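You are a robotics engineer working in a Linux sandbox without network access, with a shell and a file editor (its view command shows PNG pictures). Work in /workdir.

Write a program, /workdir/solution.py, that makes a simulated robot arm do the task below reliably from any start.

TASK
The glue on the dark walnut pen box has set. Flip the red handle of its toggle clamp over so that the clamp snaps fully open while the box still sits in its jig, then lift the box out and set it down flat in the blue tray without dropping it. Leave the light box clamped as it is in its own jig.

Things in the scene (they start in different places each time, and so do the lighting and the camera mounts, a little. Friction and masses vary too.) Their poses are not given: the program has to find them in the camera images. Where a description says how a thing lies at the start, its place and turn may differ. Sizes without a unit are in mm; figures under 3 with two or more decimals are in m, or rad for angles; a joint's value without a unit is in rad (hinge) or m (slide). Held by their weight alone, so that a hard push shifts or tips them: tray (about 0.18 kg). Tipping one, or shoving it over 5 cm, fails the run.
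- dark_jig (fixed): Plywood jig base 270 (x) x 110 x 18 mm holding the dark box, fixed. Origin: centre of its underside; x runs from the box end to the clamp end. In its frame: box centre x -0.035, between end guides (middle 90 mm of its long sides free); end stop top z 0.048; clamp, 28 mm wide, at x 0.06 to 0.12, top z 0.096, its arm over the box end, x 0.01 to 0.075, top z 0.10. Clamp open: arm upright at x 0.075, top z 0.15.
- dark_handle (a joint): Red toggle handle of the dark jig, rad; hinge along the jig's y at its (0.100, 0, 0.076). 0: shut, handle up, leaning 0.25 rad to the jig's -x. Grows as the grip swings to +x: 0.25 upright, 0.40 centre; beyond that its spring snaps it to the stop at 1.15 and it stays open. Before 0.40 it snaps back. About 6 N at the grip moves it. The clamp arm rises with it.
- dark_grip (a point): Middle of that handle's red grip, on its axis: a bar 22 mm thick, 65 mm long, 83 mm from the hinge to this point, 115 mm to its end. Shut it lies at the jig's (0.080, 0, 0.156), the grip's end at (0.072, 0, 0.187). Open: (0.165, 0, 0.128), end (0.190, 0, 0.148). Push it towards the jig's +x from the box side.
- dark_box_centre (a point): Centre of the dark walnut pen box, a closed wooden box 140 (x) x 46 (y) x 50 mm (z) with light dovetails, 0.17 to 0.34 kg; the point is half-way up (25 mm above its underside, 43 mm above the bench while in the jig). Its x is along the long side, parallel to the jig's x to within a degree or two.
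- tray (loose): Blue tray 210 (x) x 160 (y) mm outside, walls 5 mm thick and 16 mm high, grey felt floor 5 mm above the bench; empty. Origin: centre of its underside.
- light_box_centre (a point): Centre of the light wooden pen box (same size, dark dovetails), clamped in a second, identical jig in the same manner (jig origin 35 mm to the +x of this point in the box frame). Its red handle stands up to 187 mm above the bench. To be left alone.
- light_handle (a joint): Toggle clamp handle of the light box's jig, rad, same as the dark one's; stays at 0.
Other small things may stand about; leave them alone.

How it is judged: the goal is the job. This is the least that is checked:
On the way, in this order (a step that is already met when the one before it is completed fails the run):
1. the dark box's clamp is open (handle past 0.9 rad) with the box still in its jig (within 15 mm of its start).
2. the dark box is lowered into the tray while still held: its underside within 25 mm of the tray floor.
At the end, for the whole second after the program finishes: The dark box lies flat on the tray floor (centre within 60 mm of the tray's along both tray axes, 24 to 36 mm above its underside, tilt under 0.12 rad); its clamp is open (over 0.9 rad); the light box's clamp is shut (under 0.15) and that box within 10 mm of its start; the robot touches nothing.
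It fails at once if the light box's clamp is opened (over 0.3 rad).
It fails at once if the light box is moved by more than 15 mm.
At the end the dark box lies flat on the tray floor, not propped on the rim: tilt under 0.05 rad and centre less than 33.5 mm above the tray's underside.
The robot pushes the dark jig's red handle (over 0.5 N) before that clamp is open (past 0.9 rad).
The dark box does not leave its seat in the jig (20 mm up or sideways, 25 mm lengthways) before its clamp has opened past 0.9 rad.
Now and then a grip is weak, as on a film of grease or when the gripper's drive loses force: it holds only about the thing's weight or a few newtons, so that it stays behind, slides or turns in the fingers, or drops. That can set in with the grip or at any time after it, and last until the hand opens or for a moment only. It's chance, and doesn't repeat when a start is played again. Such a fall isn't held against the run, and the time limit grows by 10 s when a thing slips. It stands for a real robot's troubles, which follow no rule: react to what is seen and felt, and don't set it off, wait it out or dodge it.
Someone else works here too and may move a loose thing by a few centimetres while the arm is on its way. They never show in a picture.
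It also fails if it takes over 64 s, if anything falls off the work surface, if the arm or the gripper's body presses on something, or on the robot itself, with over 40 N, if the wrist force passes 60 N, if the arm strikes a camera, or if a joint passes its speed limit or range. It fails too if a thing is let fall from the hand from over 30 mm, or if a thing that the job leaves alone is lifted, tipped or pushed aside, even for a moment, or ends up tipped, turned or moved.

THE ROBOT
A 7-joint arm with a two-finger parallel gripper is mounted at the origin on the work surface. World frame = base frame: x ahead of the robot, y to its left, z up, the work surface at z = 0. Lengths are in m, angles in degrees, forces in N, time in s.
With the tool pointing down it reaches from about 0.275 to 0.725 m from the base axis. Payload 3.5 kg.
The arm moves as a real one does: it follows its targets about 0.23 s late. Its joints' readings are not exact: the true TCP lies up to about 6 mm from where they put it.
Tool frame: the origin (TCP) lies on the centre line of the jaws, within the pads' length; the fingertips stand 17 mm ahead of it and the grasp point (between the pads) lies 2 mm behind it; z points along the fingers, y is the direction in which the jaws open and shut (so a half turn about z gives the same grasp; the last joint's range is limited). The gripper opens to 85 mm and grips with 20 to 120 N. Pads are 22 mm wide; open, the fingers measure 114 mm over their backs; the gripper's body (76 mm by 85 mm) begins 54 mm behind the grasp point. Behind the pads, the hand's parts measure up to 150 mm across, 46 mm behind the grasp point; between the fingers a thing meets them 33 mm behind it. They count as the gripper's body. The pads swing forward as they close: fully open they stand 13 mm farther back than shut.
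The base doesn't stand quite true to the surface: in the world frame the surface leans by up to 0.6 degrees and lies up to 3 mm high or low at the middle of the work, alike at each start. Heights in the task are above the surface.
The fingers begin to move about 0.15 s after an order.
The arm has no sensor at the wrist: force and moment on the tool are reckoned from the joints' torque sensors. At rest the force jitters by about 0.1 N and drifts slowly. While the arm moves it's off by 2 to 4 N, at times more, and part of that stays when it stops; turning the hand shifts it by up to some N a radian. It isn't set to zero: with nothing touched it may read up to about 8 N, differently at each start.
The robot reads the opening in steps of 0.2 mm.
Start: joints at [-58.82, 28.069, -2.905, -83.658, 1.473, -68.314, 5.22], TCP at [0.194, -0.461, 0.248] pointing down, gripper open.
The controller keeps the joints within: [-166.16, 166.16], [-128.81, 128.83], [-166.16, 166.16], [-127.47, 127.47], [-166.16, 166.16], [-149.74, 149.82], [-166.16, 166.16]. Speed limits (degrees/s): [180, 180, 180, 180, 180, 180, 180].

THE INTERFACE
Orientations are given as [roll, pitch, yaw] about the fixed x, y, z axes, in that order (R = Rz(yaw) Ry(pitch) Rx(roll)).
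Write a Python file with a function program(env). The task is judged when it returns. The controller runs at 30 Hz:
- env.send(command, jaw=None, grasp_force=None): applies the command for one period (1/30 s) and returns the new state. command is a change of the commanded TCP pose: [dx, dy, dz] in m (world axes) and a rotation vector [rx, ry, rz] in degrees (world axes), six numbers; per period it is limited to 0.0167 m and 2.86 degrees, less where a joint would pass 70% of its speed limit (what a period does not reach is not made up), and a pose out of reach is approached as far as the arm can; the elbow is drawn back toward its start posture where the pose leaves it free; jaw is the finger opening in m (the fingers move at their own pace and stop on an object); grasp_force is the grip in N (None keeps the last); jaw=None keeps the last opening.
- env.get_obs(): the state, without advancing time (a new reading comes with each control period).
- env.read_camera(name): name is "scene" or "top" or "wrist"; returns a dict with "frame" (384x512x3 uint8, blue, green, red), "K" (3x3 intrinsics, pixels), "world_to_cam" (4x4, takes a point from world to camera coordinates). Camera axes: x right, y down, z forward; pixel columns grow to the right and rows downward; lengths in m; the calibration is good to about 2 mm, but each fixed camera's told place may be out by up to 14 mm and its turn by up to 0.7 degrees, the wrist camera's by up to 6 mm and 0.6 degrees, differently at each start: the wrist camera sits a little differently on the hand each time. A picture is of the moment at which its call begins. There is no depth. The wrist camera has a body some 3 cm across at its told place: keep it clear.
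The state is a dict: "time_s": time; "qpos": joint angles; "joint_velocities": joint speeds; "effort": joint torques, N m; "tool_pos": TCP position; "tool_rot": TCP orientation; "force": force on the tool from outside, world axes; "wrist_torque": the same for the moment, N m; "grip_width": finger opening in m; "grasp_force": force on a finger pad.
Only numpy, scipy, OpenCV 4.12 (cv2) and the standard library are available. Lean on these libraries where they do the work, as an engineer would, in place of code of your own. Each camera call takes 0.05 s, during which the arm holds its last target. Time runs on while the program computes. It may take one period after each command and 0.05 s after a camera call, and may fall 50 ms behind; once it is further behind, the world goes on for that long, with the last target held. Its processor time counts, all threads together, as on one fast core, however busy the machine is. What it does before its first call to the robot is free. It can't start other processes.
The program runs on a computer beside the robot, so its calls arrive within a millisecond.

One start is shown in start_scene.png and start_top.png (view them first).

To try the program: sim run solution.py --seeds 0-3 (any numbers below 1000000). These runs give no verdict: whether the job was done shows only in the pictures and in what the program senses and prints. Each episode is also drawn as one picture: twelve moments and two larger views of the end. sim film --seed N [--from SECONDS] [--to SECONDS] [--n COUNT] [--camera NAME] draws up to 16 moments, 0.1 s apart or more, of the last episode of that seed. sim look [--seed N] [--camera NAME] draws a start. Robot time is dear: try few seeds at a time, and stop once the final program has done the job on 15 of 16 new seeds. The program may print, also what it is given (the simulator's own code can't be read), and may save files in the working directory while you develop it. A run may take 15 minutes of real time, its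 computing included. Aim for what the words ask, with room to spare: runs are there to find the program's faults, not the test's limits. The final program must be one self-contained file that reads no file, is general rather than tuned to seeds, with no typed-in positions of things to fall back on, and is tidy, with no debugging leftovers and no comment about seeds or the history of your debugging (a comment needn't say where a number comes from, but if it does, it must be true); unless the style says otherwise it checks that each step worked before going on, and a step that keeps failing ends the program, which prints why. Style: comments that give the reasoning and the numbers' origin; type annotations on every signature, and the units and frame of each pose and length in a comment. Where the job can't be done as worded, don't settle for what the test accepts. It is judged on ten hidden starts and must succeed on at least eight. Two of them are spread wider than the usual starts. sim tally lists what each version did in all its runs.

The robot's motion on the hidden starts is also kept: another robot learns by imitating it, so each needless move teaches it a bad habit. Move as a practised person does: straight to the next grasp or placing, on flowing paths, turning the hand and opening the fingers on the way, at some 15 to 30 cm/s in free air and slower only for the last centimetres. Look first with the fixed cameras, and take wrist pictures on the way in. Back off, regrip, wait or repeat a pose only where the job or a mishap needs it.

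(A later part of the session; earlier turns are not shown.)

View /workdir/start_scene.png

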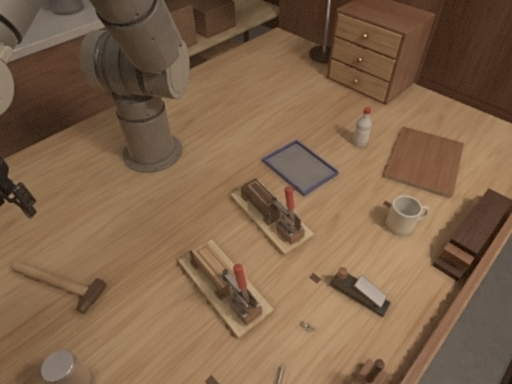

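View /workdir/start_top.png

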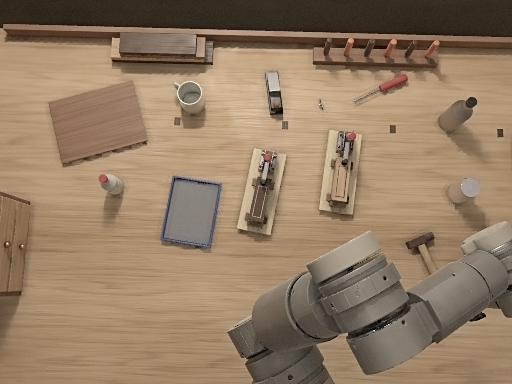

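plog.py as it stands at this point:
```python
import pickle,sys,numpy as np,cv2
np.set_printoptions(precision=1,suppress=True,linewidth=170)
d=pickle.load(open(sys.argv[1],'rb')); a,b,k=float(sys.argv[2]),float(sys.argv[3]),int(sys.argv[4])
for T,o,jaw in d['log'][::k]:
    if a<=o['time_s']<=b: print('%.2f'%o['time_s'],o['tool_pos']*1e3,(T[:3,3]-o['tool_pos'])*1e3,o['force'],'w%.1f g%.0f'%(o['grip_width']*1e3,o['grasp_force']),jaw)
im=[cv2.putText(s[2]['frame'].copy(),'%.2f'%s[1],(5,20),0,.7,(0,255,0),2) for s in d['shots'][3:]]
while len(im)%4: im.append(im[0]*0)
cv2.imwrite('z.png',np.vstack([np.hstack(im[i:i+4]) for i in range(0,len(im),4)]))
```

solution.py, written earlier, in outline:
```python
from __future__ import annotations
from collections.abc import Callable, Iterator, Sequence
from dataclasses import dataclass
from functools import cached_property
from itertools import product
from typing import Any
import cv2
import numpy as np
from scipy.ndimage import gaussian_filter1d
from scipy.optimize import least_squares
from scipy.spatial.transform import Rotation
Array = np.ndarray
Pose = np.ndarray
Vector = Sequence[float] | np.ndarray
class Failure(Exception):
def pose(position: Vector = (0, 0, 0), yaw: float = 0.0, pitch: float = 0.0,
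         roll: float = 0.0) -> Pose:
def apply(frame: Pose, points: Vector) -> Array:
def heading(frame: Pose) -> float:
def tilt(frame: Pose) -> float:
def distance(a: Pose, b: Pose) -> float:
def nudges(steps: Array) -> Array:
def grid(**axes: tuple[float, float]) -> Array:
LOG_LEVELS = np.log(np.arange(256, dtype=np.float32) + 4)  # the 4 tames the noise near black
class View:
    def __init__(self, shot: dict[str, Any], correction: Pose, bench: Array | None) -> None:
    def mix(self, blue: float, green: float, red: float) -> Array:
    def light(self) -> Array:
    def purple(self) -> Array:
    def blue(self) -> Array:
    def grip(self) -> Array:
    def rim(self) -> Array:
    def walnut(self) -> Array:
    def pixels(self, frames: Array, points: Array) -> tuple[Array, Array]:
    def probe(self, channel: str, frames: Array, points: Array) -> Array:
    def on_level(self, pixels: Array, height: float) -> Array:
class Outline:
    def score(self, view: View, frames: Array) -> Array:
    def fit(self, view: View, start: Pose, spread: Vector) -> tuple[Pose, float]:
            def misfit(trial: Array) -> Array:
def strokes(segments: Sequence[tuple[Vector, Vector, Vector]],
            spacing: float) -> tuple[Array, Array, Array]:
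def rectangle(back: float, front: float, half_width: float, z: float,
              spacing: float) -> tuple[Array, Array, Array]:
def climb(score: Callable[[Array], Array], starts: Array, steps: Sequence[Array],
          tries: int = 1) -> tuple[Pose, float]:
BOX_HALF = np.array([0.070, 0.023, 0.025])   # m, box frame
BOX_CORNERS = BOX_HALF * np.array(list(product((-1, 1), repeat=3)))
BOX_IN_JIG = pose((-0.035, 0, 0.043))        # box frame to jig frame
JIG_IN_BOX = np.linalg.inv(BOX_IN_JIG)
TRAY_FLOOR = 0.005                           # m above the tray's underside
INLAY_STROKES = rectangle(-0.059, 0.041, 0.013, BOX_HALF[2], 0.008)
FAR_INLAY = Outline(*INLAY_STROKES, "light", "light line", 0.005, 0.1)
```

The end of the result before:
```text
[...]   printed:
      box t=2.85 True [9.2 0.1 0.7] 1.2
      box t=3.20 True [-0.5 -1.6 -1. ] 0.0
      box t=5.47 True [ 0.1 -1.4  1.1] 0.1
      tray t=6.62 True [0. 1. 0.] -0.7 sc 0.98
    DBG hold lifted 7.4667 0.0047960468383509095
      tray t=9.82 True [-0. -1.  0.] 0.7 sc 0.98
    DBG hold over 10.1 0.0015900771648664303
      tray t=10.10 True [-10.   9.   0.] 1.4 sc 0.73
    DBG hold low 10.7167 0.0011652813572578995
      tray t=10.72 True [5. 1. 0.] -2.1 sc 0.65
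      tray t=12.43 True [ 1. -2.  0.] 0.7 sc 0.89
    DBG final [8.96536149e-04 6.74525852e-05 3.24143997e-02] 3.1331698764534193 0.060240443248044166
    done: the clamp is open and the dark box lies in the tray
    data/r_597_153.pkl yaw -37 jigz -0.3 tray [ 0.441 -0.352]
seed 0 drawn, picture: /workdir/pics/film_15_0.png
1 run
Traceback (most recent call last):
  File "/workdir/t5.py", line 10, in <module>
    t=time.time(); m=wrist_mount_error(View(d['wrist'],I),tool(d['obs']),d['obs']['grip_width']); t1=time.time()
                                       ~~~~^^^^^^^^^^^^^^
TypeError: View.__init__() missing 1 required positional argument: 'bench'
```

```bash
cd /workdir; python3 plog.py data/r_597_153.pkl 2.6 13 2
```

View /workdir/z.png

View /workdir/pics/film_15_0.png

```text
2.65 [483.3  40.9 240.4] [26.3 45.9 -3.5] [-0.8  2.7 -8. ] w85.3 g0 None
2.72 [492.2  56.5 240. ] [26.3 45.9 -3.4] [-2.1  3.5 -8.6] w85.3 g0 None
2.78 [501.2  72.2 239.6] [26.4 45.9 -3.4] [-1.8  3.5 -8.2] w85.3 g0 None
2.85 [510.1  87.9 239.3] [26.  45.2 -3.3] [-1.9  1.8 -7.8] w85.3 g0 None
2.97 [525.2 114.9 238.4] [19.7 31.7 -2.6] [-0.6  4.5 -7.4] w85.3 g0 0.008
3.03 [531.8 127.  237.8] [27.4 32.6 -5.1] [-1.2  3.6 -8.8] w85.3 g0 0.008
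3.10 [539.7 137.6 237.6] [ 33.   27.2 -11.4] [-2.2  2.7 -7.5] w79.8 g0 0.008
3.17 [550.3 148.6 235.7] [ 31.9  15.6 -16.1] [-1.6  3.6 -7.5] w70.9 g0 0.008
3.28 [569.1 159.9 226.9] [ 21.8  -0.5 -15.2] [-2.3  4.7 -6.2] w54.1 g0 0.008
3.35 [576.8 161.  220.4] [ 23.4  -9.4 -19.1] [-2.5  3.8 -7.4] w44.0 g0 0.008
3.42 [583.5 159.4 214.9] [ 27.3 -16.4 -25.2] [-3.9  4.3 -7.2] w33.5 g0 0.008
3.48 [592.  155.5 207.9] [ 26.5 -18.8 -23. ] [-3.7  5.5 -5.8] w22.9 g0 0.008
3.55 [600.3 149.2 199.4] [ 24.6 -17.4 -15. ] [-3.2  4.9 -8.2] w12.3 g0 0.008
3.62 [607.9 142.7 192.6] [ 23.4 -15.7  -8.3] [-2.8  2.6 -9.7] w8.1 g0 0.008
3.68 [615.9 137.  188.9] [ 21.8 -14.7  -4.8] [-3.   4.2 -8.4] w8.0 g0 0.008
3.75 [624.1 132.1 187.3] [ 20.  -14.6  -3.4] [-2.8  4.8 -9.4] w8.0 g0 0.008
3.82 [631.1 127.  186.4] [ 19.4 -14.4  -2.7] [-1.8  3.  -7.5] w8.0 g0 0.008
3.88 [637.7 122.1 185.7] [ 19.2 -14.2  -2.2] [-2.5  3.4 -7.7] w8.0 g0 0.008
3.95 [643.  118.2 185.1] [ 20.3 -15.1  -1.8] [-12.1   7.2  -1.8] w8.0 g4 0.008
4.02 [649.2 114.  184.6] [ 20.4 -15.8  -1.5] [-11.4   9.8  -1.2] w8.0 g4 0.008
4.08 [656.1 109.  184.5] [ 20.  -15.6  -1.6] [-9.   7.9 -1.8] w8.0 g3 0.008
4.15 [663.  103.8 184.5] [ 18.3 -14.3  -1.7] [-6.2  7.3 -2.8] w8.0 g2 0.008
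4.22 [669.6  98.7 184.2] [ 14.8 -11.5  -1.5] [-2.7  6.  -5.5] w8.0 g1 0.008
4.28 [675.1  94.  183.6] [ 9.9 -7.4 -0.9] [-1.5  3.8 -8.4] w8.0 g0 0.008
4.35 [678.9  90.3 183. ] [ 6.2 -3.7 -0.3] [-2.7  3.1 -9.8] w8.0 g0 0.008
4.42 [681.   88.3 182.7] [ 4.1 -1.7 -0. ] [-3.1  3.7 -9.5] w8.0 g0 0.008
4.53 [682.9  88.2 182.9] [ 2.2 -1.5 -0.2] [-2.9  3.5 -8.2] w8.0 g0 0.085
4.60 [683.5  87.9 183.1] [-2.3  1.7 -0.6] [-2.8  3.9 -8.1] w8.0 g0 0.085
4.67 [683.   86.4 183.1] [-13.   11.5  -1.1] [-3.1  3.1 -8.5] w9.5 g0 0.085
4.73 [680.4  87.3 182.1] [-24.6  21.3  -0.8] [-0.7  2.  -7.6] w18.8 g0 0.085
4.80 [672.9  93.2 180.7] [-31.5  26.2  -0. ] [-1.2  2.3 -8.5] w28.7 g0 0.085
4.87 [662.3 102.3 180.3] [-35.3  27.9  -0.3] [-1.5  1.9 -8.2] w38.7 g0 0.085
4.93 [650.4 112.3 180.3] [-37.7  28.7  -1. ] [-1.   3.9 -8.6] w48.6 g0 0.085
5.00 [637.5 122.6 180.3] [-39.2  29.1  -1.7] [-2.   2.6 -8.4] w58.6 g0 0.085
5.07 [623.9 133.3 180.1] [-38.   27.8  -4.3] [-0.8  2.5 -7.5] w68.1 g0 0.085
5.13 [610.4 144.  179.4] [-34.1  24.3  -9.3] [-1.7  2.8 -7.5] w77.2 g0 0.085
5.20 [597.9 153.9 177.6] [-28.4  19.4 -15.7] [-2.5  2.9 -6.6] w84.5 g0 0.085
5.27 [587.3 162.2 173.7] [-21.5  13.8 -22.3] [-1.6  2.9 -6.3] w85.0 g0 0.085
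5.33 [578.8 168.6 167.5] [-13.5   7.8 -28.6] [-2.4  4.5 -8.2] w85.0 g0 0.085
5.40 [573.1 173.  159.8] [ -6.9   2.7 -34.2] [-2.3  3.6 -6.9] w85.0 g0 0.085
5.47 [570.4 175.4 150.4] [ -3.2  -0.4 -38.1] [-2.5  4.  -5.6] w85.0 g0 0.085
5.58 [568.3 176.  129. ] [ -0.3  -1.6 -28.9] [-2.3  3.5 -7.7] w85.0 g0 0.085
5.65 [567.5 175.4 118.3] [  0.5  -1.5 -29.5] [-3.   3.3 -7.6] w85.0 g0 0.085
5.72 [568.1 175.4 109.4] [ -0.   -1.9 -31.4] [-0.6  2.7 -7. ] w85.0 g0 0.085
5.78 [568.5 175.4  99.6] [ -0.3  -2.2 -29.6] [-1.8  4.  -6.8] w85.0 g0 0.085
5.85 [568.3 175.1  89.6] [ -0.1  -2.1 -27.5] [-1.5  4.6 -7.6] w85.0 g0 0.085
5.92 [568.1 174.7  80.3] [  0.1  -2.  -25.5] [-1.6  2.  -7.1] w85.0 g0 0.085
5.98 [568.1 174.3  71.5] [  0.1  -1.8 -21.7] [-1.9  4.2 -6.4] w85.0 g0 0.085
6.05 [567.7 173.6  63.3] [  0.5  -1.1 -15.6] [-2.4  4.3 -7.6] w85.0 g0 0.085
6.12 [567.3 172.8  56.9] [ 1.  -0.3 -9.1] [-1.9  4.4 -8.9] w85.0 g0 0.085
6.18 [567.  172.4  52.8] [ 1.2  0.1 -5. ] [-1.4  4.1 -8.1] w85.0 g0 0.085
6.25 [567.1 172.3  50.9] [ 1.1  0.1 -3.1] [-1.2  3.5 -7.9] w85.0 g0 0.085
6.32 [567.1 172.2  49.9] [ 1.1  0.3 -2.2] [-1.2  3.9 -7.6] w85.0 g0 0.085
6.38 [566.9 172.   49.3] [ 1.4  0.5 -1.5] [-0.9  3.9 -7.3] w85.0 g0 0.085
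6.45 [566.5 171.8  48.8] [ 1.7  0.7 -1. ] [-1.   4.  -7.2] w85.0 g0 0.085
6.52 [566.2 171.6  48.3] [ 2.1  0.9 -0.5] [-1.3  3.8 -7.2] w85.0 g0 0.085
6.58 [566.4 171.7  48.2] [ 1.8  0.7 -0.4] [-1.4  4.  -7.1] w85.0 g0 0.085
6.70 [566.9 171.9  48.2] [ 1.4  0.5 -0.4] [-1.5  4.2 -7.2] w85.0 g0 0.0
6.77 [566.9 172.   48.2] [ 1.3  0.5 -0.4] [-1.6  4.1 -7.5] w81.5 g0 0.0
6.83 [566.9 172.   48.1] [ 1.3  0.5 -0.3] [-1.9  4.2 -7.4] w72.7 g0 0.0
6.90 [567.  172.   48.1] [ 1.3  0.4 -0.3] [-1.8  4.2 -7.1] w63.4 g0 0.0
6.97 [567.  172.   48.1] [ 1.2  0.4 -0.3] [-2.   4.2 -7.3] w53.6 g0 0.0
7.03 [567.6 172.4  48.7] [ 0.7  0.1 -0.9] [-3.3  2.5 -8. ] w45.5 g53 0.0
7.10 [567.5 172.5  48.4] [ 0.8 -0.  -0.6] [-10.2   9.3  20.7] w45.5 g57 0.0
7.17 [567.4 172.5  48.5] [ 0.8 -0.   2.6] [-4.8  5.2 -1.1] w45.5 g54 0.0
7.23 [567.3 172.5  48.5] [0.7 0.  9.9] [-0.7  5.3 -7.7] w45.5 g53 0.0
7.30 [565.8 171.6  48.9] [ 2.2  0.9 17.5] [ -0.2   4.3 -12.4] w45.5 g53 0.0
7.37 [565.3 172.   53. ] [ 2.5  0.5 22.5] [ -0.7   5.4 -12.3] w45.5 g53 0.0
7.43 [565.5 171.8  60.4] [ 2.3  0.8 28.1] [ -1.2   2.4 -12.1] w45.5 g53 0.0
7.55 [566.1 171.3  78. ] [ 1.7  1.3 23.8] [ -1.6   4.6 -11.2] w45.5 g53 0.0
7.62 [567.3 171.7  89.2] [ 0.5  0.9 28.6] [ -0.4   4.4 -10.4] w45.5 g53 0.0
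7.68 [567.1 171.3  98.5] [-3.1 -2.4 34. ] [ -1.1   4.3 -11.8] w45.5 g53 0.0
7.75 [565.7 170.5 109.6] [-8.4 -8.  31.3] [ -0.7   4.  -11.9] w45.5 g53 0.0
7.82 [564.5 170.  122.2] [-15.4 -15.5  22.9] [ -0.9   2.8 -10.2] w45.5 g53 0.0
7.88 [561.4 167.6 133.2] [-23.  -23.5  13.3] [-0.9  5.  -8.9] w45.5 g53 0.0
7.95 [554.5 160.9 140.4] [-28.7 -29.1   4.8] [-1.6  4.8 -9.3] w45.5 g53 0.0
8.02 [545.6 151.4 144.3] [-32.7 -32.1  -0.7] [-0.5  4.6 -8.8] w45.5 g53 0.0
8.08 [535.2 141.  145.8] [-35.1 -34.2  -3.9] [-0.6  5.5 -9.6] w45.5 g53 0.0
8.15 [523.5 129.5 145.9] [-36.3 -35.1  -5.6] [-1.4  3.9 -9.6] w45.5 g53 0.0
8.22 [511.3 117.8 145.2] [-36.9 -36.   -6.5] [-2.4  4.3 -9.3] w45.5 g53 0.0
8.28 [499.  105.8 144.2] [-37.4 -36.4  -7.1] [-2.1  4.5 -9. ] w45.5 g53 0.0
8.35 [486.5  93.3 143. ] [-37.8 -36.5  -7.5] [-1.7  3.  -9.9] w45.5 g53 0.0
8.42 [473.9  80.9 141.6] [-38.1 -36.5  -7.7] [-3.   3.8 -9.6] w45.5 g53 0.0
8.48 [461.3  68.3 140.1] [-38.3 -36.4  -7.8] [-0.9  3.3 -9.7] w45.5 g53 0.0
8.55 [448.7  55.7 138.6] [-38.5 -36.4  -7.9] [-2.5  5.  -9.7] w45.5 g53 0.0
8.62 [436.   43.1 137.1] [-38.7 -36.3  -8. ] [ -2.3   2.5 -10.3] w45.5 g53 0.0
8.68 [423.3  30.5 135.5] [-38.9 -36.1  -8.1] [ -2.6   3.7 -10.4] w45.5 g53 0.0
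8.75 [410.6  17.9 133.9] [-39.  -36.1  -8.1] [ -1.6   4.5 -10.6] w45.5 g53 0.0
8.82 [397.8   5.4 132.3] [-38.  -36.4  -8. ] [ -3.2   4.7 -10. ] w45.5 g53 0.0
8.88 [384.9  -7.  130.7] [-32.6 -38.   -7.5] [ -2.9   4.6 -10.4] w45.5 g53 0.0
8.95 [373.1 -20.  129. ] [-24.1 -40.1  -6.6] [-5.1  2.6 -9.7] w45.5 g53 0.0
9.02 [364.2 -34.  127.7] [-14.1 -42.2  -5.7] [ -5.7   3.2 -10.6] w45.5 g53 0.0
9.08 [358.7 -48.6 126.7] [ -3.6 -44.5  -4.8] [-5.5  3.3 -9.8] w45.5 g53 0.0
9.15 [356.6 -64.4 126.1] [  4.4 -45.8  -4.3] [-2.9  4.7 -9.3] w45.5 g53 0.0
9.22 [356.3 -80.5 125.2] [ 10.5 -46.7  -3.4] [ -6.    3.4 -10.1] w45.5 g53 0.0
9.28 [360.1 -96.3 125.3] [ 12.4 -47.9  -3.6] [-4.   3.6 -8.9] w45.5 g53 0.0
9.35 [ 365.2 -112.8  126. ] [ 13.  -48.5  -4.2] [ -2.1   4.  -10.6] w45.5 g53 0.0
9.42 [ 370.4 -129.7  126.1] [ 13.6 -48.6  -4.4] [ -4.8   2.3 -10.8] w45.5 g53 0.0
9.48 [ 375.7 -146.7  126.1] [ 14.2 -48.7  -4.4] [ -2.5   2.9 -11. ] w45.5 g53 0.0
9.55 [ 381.  -163.9  126.1] [ 14.6 -48.6  -4.4] [-5.1  3.3 -9.9] w45.5 g53 0.0
9.62 [ 386.5 -181.   126. ] [ 14.9 -48.5  -4.4] [ -3.9   2.6 -10.1] w45.5 g53 0.0
9.68 [ 392.1 -198.   126. ] [ 15.1 -48.5  -4.4] [ -4.3   2.  -10.2] w45.5 g53 0.0
9.75 [ 397.7 -214.9  125.9] [ 15.2 -48.7  -4.3] [ -4.5   2.3 -10.1] w45.5 g53 0.0
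9.82 [ 403.3 -231.9  125.9] [ 15.4 -48.8  -4.3] [-3.6  3.5 -8.8] w45.5 g53 0.0
9.93 [ 413.1 -261.7  125.8] [ 11.3 -36.   -4.3] [-4.8  0.9 -8.8] w45.5 g53 0.0
10.00 [ 417.3 -275.3  125.7] [ 14.9 -46.3  -4.2] [ -6.1   2.2 -10.6] w45.5 g53 0.0
10.07 [ 421.8 -289.3  125.6] [ 17.1 -52.7  -4.1] [-4.5  4.5 -9.9] w45.5 g53 0.0
10.18 [ 432.5 -320.6  125.5] [ 10.2 -33.   -6.1] [-4.2  1.4 -9.7] w45.5 g53 0.0
10.25 [ 437.1 -335.8  124.6] [  8.3 -27.1 -10.8] [-4.1  0.7 -9.8] w45.5 g53 0.0
10.32 [ 440.  -346.4  123.1] [  5.8 -20.1 -19.5] [-4.6  1.6 -8.3] w45.5 g53 0.0
10.38 [ 442.2 -355.3  119.2] [  1.8  -9.2 -26.3] [-5.3  2.  -8.5] w45.5 g53 0.0
10.45 [ 442.9 -360.7  112. ] [ -0.6  -1.2 -28.6] [-4.6  2.1 -8.6] w45.5 g53 0.0
10.52 [ 442.5 -361.8  102. ] [ -2.    2.6 -28. ] [-5.8  2.5 -9.9] w45.5 g53 0.0
10.58 [ 442.4 -362.    92.5] [ -3.7   5.3 -28. ] [-4.3  1.3 -8.4] w45.5 g53 0.0
10.65 [ 441.2 -360.6   82.7] [ -4.2   6.5 -27.5] [-3.7  0.5 -8.3] w45.5 g53 0.0
10.72 [ 439.5 -358.2   72.8] [ -3.9   6.1 -24.9] [-5.3  1.1 -7.3] w45.5 g53 0.0
10.83 [ 436.9 -354.2   57.8] [ -1.3   3.7 -15. ] [-4.9  1.8 -8.5] w45.5 g53 0.0
10.90 [ 435.1 -352.9   51.8] [  3.    3.3 -12. ] [-5.4  2.2 -9.4] w45.5 g53 0.0
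10.97 [ 434.9 -351.7   47.4] [ 3.2  2.2 -9.9] [-4.1  1.5 -9.4] w45.5 g53 0.0
11.03 [ 435.3 -349.9   43.2] [ 2.9  0.4 -7.4] [ -4.8   2.1 -10.4] w45.5 g53 0.0
11.10 [ 436.2 -349.6   40.4] [ 2.   0.  -6.2] [ -5.6   1.1 -10.1] w45.5 g53 0.0
11.17 [ 436.9 -349.7   38.3] [ 1.4  0.1 -5.7] [ -5.8   1.2 -10.2] w45.5 g53 0.0
11.23 [ 437.  -349.8   36.4] [ 1.3  0.3 -5.5] [ -5.8   1.3 -10.1] w45.5 g53 0.0
11.30 [ 437.  -350.1   34.8] [ 1.3  0.5 -5.6] [-9.6  3.9  1.1] w45.5 g54 0.0
11.37 [ 437.7 -351.1   34. ] [-0.6  1.   0.8] [-9.5  3.2  3.2] w45.5 g54 0.07
11.43 [ 437.7 -351.2   33.2] [-0.7  1.   1.6] [-7.6  3.6  0.9] w45.5 g53 0.07
11.50 [ 437.7 -351.    33.2] [-0.6  0.9  1.6] [-5.6  1.7 -7.4] w46.8 g0 0.07
11.57 [ 436.2 -350.4   32.8] [0.8 0.3 2. ] [-5.5  2.4 -8.2] w56.3 g0 0.07
11.63 [ 435.6 -350.4   33.2] [1.5 0.3 1.6] [-5.5  2.1 -7.5] w65.9 g0 0.07
11.70 [ 435.6 -350.5   33.7] [1.5 0.3 4.4] [-4.9  2.1 -8. ] w69.9 g0 0.07
11.77 [ 435.5 -350.3   34.6] [ 1.5  0.2 11.3] [-4.8  1.8 -8.5] w70.1 g0 0.07
11.83 [ 435.2 -349.9   37.2] [ 1.9 -0.2 21. ] [-4.4  2.  -9.9] w70.1 g0 0.07
11.90 [ 434.9 -349.8   42.9] [ 2.2 -0.4 28.6] [ -3.3   1.7 -10. ] w70.1 g0 0.07
11.97 [ 435.1 -350.1   52.2] [ 1.9 -0.1 32.6] [ -4.3   2.1 -10. ] w70.1 g0 0.07
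12.03 [ 435.8 -350.6   63.9] [ 1.3  0.5 34.2] [-4.7  1.3 -9.6] w70.1 g0 0.07
12.10 [ 436.2 -350.8   76.3] [ 0.9  0.7 34. ] [-4.9  1.6 -8.2] w70.1 g0 0.07
12.17 [ 436.5 -350.7   88.9] [ 0.6  0.6 31.3] [-5.2  1.7 -9.5] w70.1 g0 0.07
12.23 [ 436.8 -350.7  101. ] [ 0.3  0.6 26.6] [-5.1  2.1 -7.6] w70.1 g0 0.07
12.30 [ 437.  -350.7  111.8] [ 0.   0.6 20.8] [-5.7  2.8 -8.2] w70.1 g0 0.07
12.37 [ 437.  -350.8  120.8] [ 0.   0.7 14. ] [-5.6  2.5 -6.4] w70.1 g0 0.07
12.43 [ 437.  -351.   127.4] [0.1 0.9 7.4] [-4.7  2.1 -8.2] w70.1 g0 0.07
```

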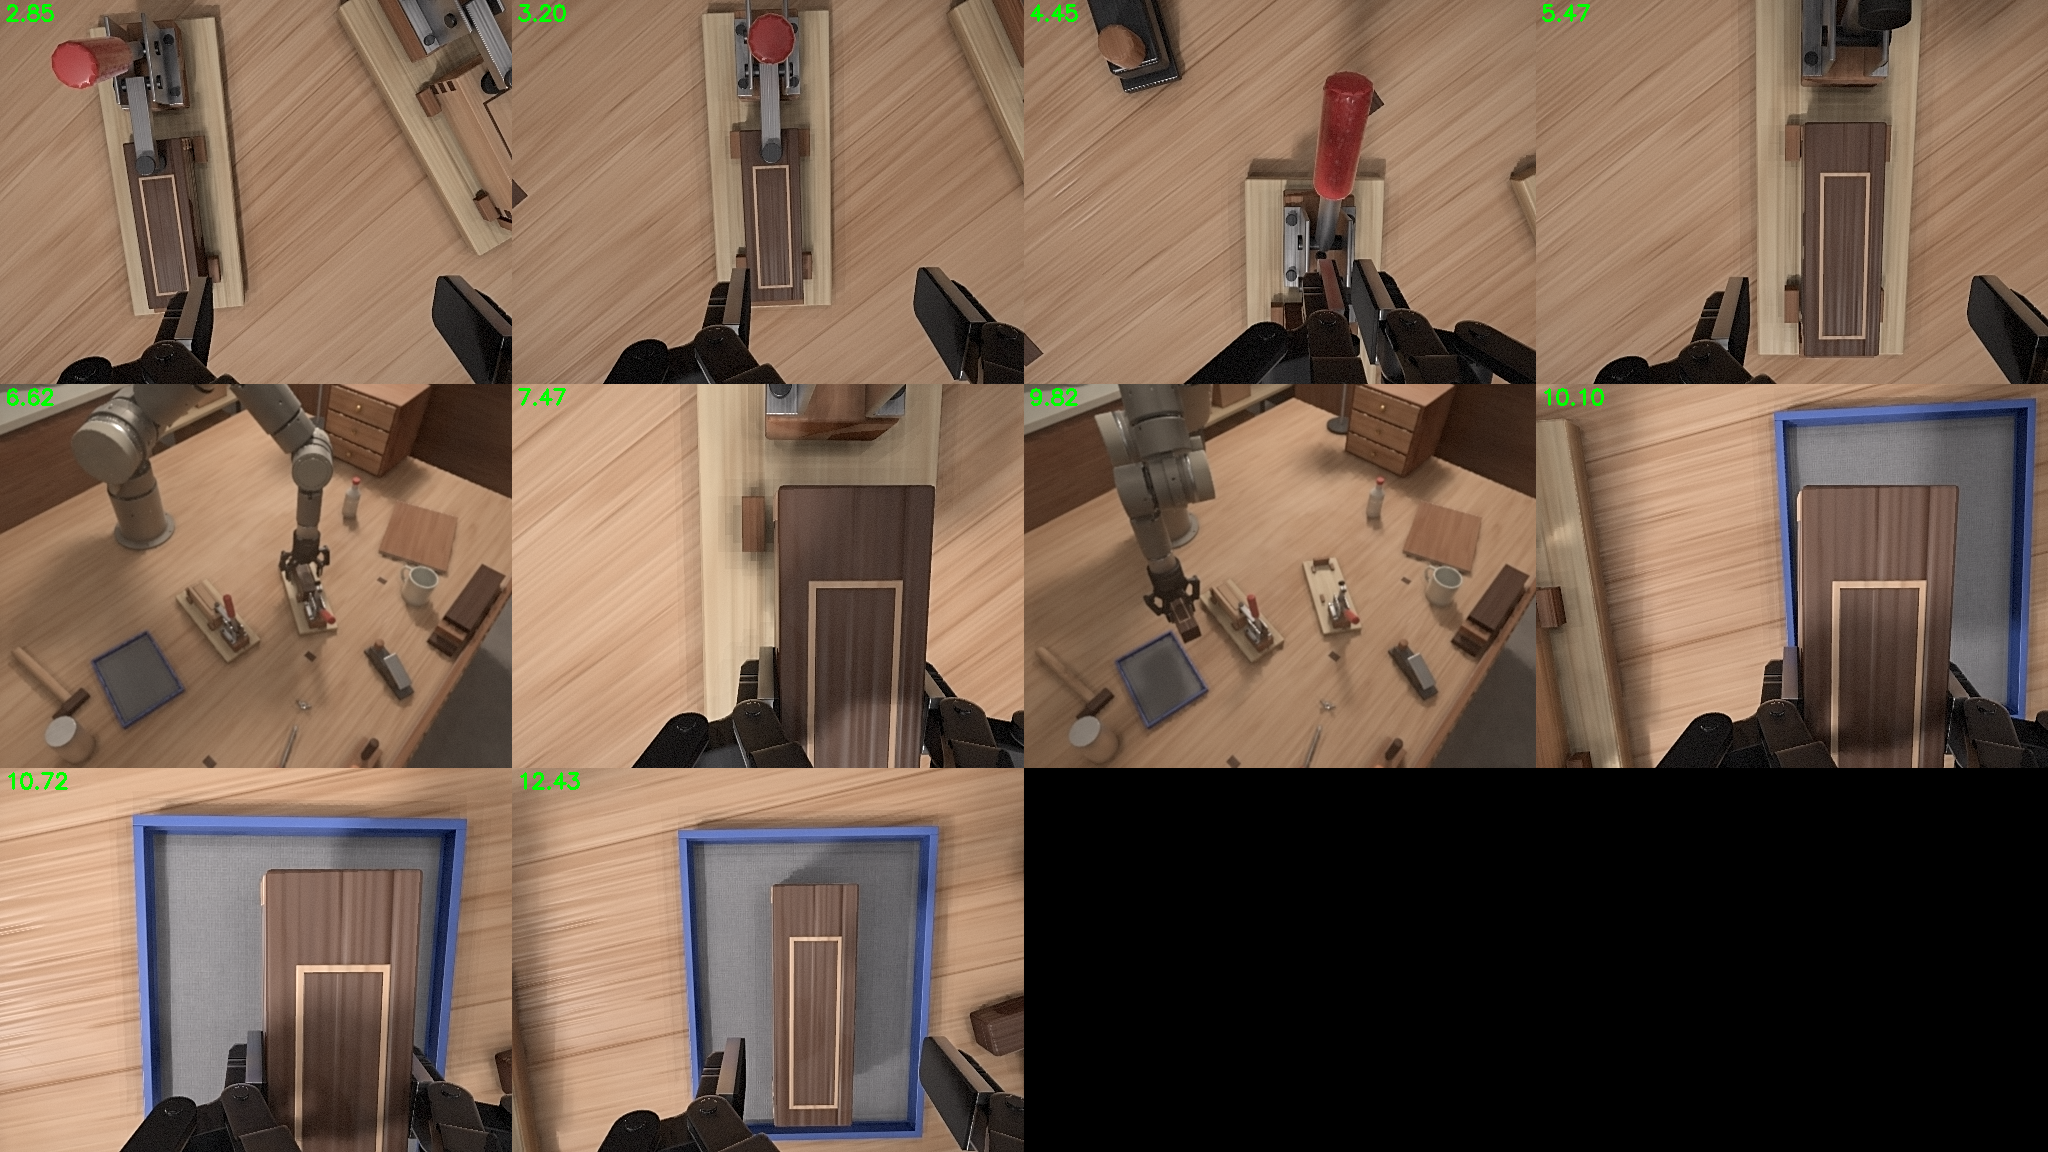

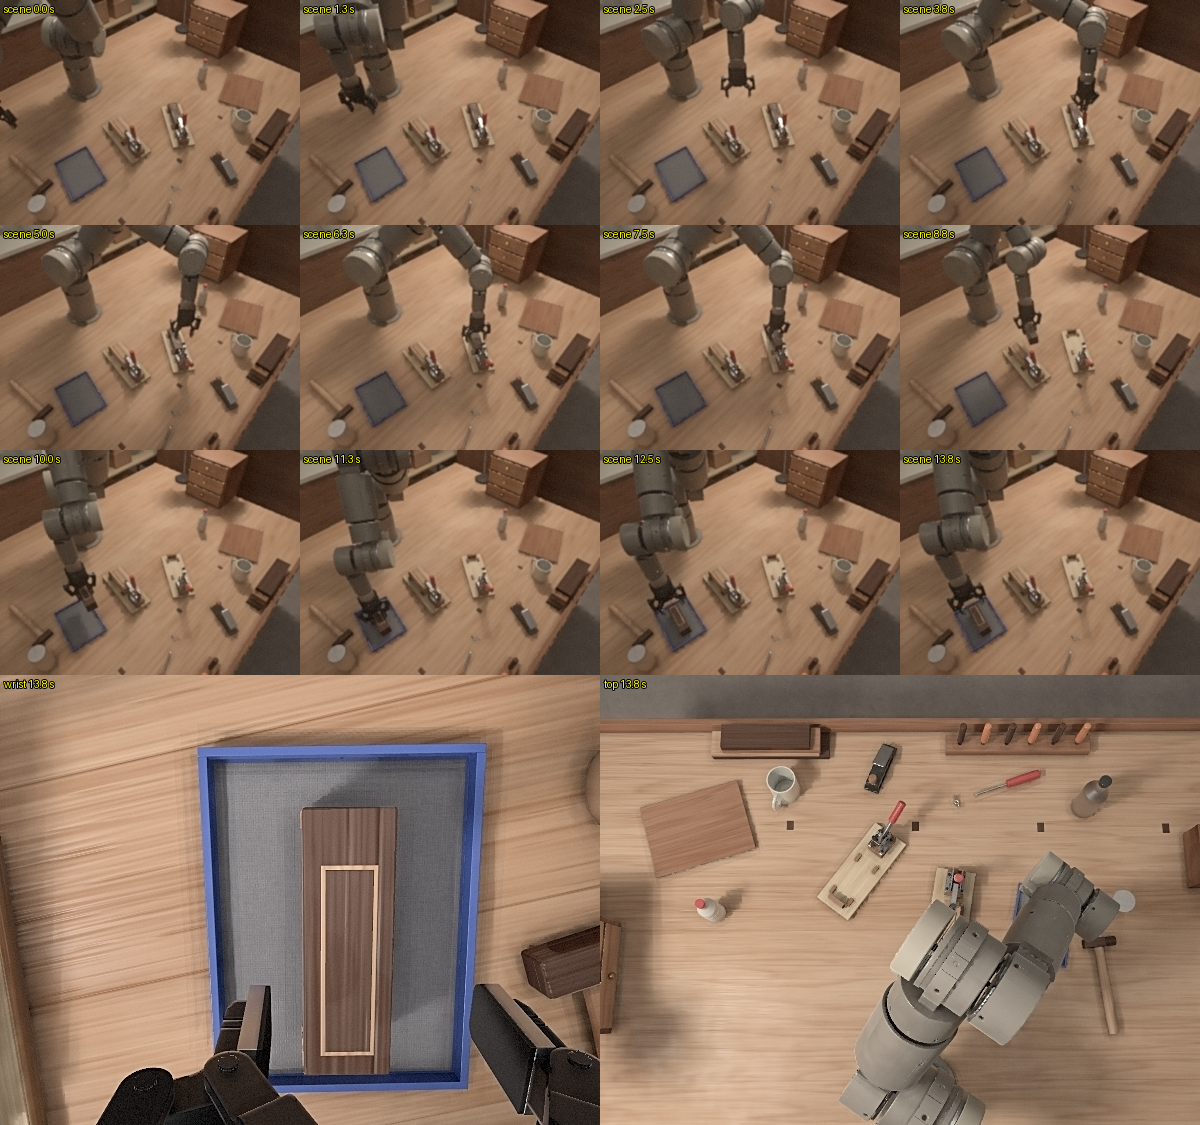

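```bash
cd /workdir; cat > t7.py <<'E'
from solution import *
import pickle,sys
np.set_printoptions(precision=2,suppress=True,linewidth=170)
d=pickle.load(open(sys.argv[1],'rb')); W=[s for s in d['shots'] if s[0]=='wrist']
o=d['log'][0][1]; r=np.radians(o['tool_rot']); M=W[0][2]['world_to_cam']@pose(o['tool_pos'],r[2],r[1],r[0])
for k1 in (-.08,-.04,0,.04,.08):
  print('k1',k1)
  def und(sh): return dict(sh,frame=cv2.undistort(sh['frame'],sh['K'],np.array([k1,0,0,0])))
  T=np.linalg.inv(W[0][2]['world_to_cam'])@M
  m=wrist_mount_error(View(und(W[0][2]),np.eye(4),None),T,.0853); print('  mount',m[:3,3]*1e3)
  for n,t,sh,st in W[1:]:
    T=np.linalg.inv(sh['world_to_cam'])@M
    v=View(und(sh),T@m@np.linalg.inv(T),None)
    held=7<t<11.5
    B=T@st['in_hand'] if held else st['box']
    b=fit_lid(v,B@(SMALL_DOUBT if t>3 else LARGE_DOUBT),(.01,.01,.01,.01,.2,.05))
    if b is None: continue
    print('  %.2f'%t,b[:3,3]*1e3,Rotation.from_matrix(b[:3,:3]).as_euler('xyz',True),((np.linalg.inv(T)@b)[:3,3]*1e3) if held else '')
E
python3 t7.py data/r_597_153.pkl
```

```text
k1 -0.08
  mount [-1.38  2.88 -4.8 ]
  2.85 [571.13 171.91  49.85] [  0.47  -4.46 -38.12] 
  3.20 [569.85 173.3   43.83] [  0.02  -2.93 -36.81] 
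  5.47 [568.92 172.69  44.98] [ -0.11  -1.86 -36.37] 
  7.47 [564.98 171.53  63.23] [ -0.49   2.09 -36.79] [-0.76  0.18  1.41]
  10.10 [ 424.04 -297.87  123.83] [ -0.2    1.41 -14.52] [-0.65  0.15  1.56]
  10.72 [ 438.81 -358.23   71.06] [ -0.12   2.33 -11.02] [-0.98  0.15  1.64]
  12.43 [ 439.69 -351.21   30.82] [ -0.36  -2.74 -11.94] 
k1 -0.04
  mount [-1.96  2.79 -3.26]
  2.85 [571.15 172.19  49.2 ] [  0.46  -4.09 -37.97] 
  3.20 [570.24 172.88  45.62] [  0.04  -3.35 -36.79] 
  5.47 [569.17 172.35  45.71] [ -0.1   -2.17 -36.38] 
  7.47 [565.07 171.35  63.65] [ -0.47   1.91 -37.07] [-0.51  0.28  1.03]
  10.10 [ 424.65 -298.18  124.14] [ -0.2    0.36 -14.52] [0.06 0.31 1.38]
  10.72 [ 439.76 -358.68   70.89] [ -0.12   0.66 -10.83] [-0.01  0.41  1.99]
  12.43 [ 439.96 -351.43   31.39] [ -0.29  -2.94 -11.99] 
k1 0
  mount [-2.72  2.74 -1.78]
  2.85 [571.33 172.37  48.27] [  0.41  -3.81 -37.81] 
  3.20 [570.54 172.5   46.8 ] [  0.05  -3.51 -36.86] 
  5.47 [569.61 171.89  46.64] [ -0.09  -2.65 -36.48] 
  7.47 [566.21 170.26  63.61] [ -0.49  -0.45 -36.7 ] [1.02 0.47 1.35]
  10.10 [ 425.54 -298.59  124.06] [ -0.2   -1.19 -14.38] [0.99 0.48 1.64]
  10.72 [ 440.85 -358.92   71.54] [ -0.11  -0.71 -10.84] [1.2  0.43 1.55]
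  12.43 [ 440.64 -351.65   32.44] [ -0.23  -3.48 -11.96] 
k1 0.04
  mount [-3.12  2.63 -0.47]
  2.85 [571.09 172.9   47.09] [  0.35  -3.1  -37.57] 
  3.20 [570.64 172.21  48.17] [  0.02  -3.7  -36.88] 
  5.47 [569.68 171.63  47.14] [ -0.07  -2.99 -36.54] 
  7.47 [566.15 170.12  63.82] [ -0.48  -0.71 -36.99] [1.09 0.61 1.15]
  10.10 [ 425.58 -298.71  124.33] [ -0.19  -1.32 -14.69] [1.11 0.58 1.39]
  10.72 [ 441.01 -359.14   71.65] [ -0.11  -1.21 -10.94] [1.41 0.62 1.48]
  12.43 [ 440.78 -351.85   33.  ] [ -0.22  -3.65 -12.08] 
k1 0.08
  mount [-3.62  2.51  0.68]
  2.85 [571.05 173.34  45.42] [  0.35  -2.55 -37.35] 
  3.20 [570.91 171.82  49.21] [  0.06  -3.93 -36.91] 
  5.47 [570.01 171.24  47.89] [ -0.01  -3.34 -36.62] 
  7.47 [566.77 169.4   63.65] [ -0.47  -2.08 -36.91] [1.98 0.82 1.49]
  10.10 [ 426.91 -299.37  124.09] [ -0.27  -3.69 -14.27] [2.49 0.89 1.9 ]
  10.72 [ 441.91 -359.51   71.59] [ -0.15  -2.68 -10.8 ] [2.35 0.81 1.7 ]
  12.43 [ 441.24 -352.06   33.67] [ -0.19  -4.11 -12.17]
```

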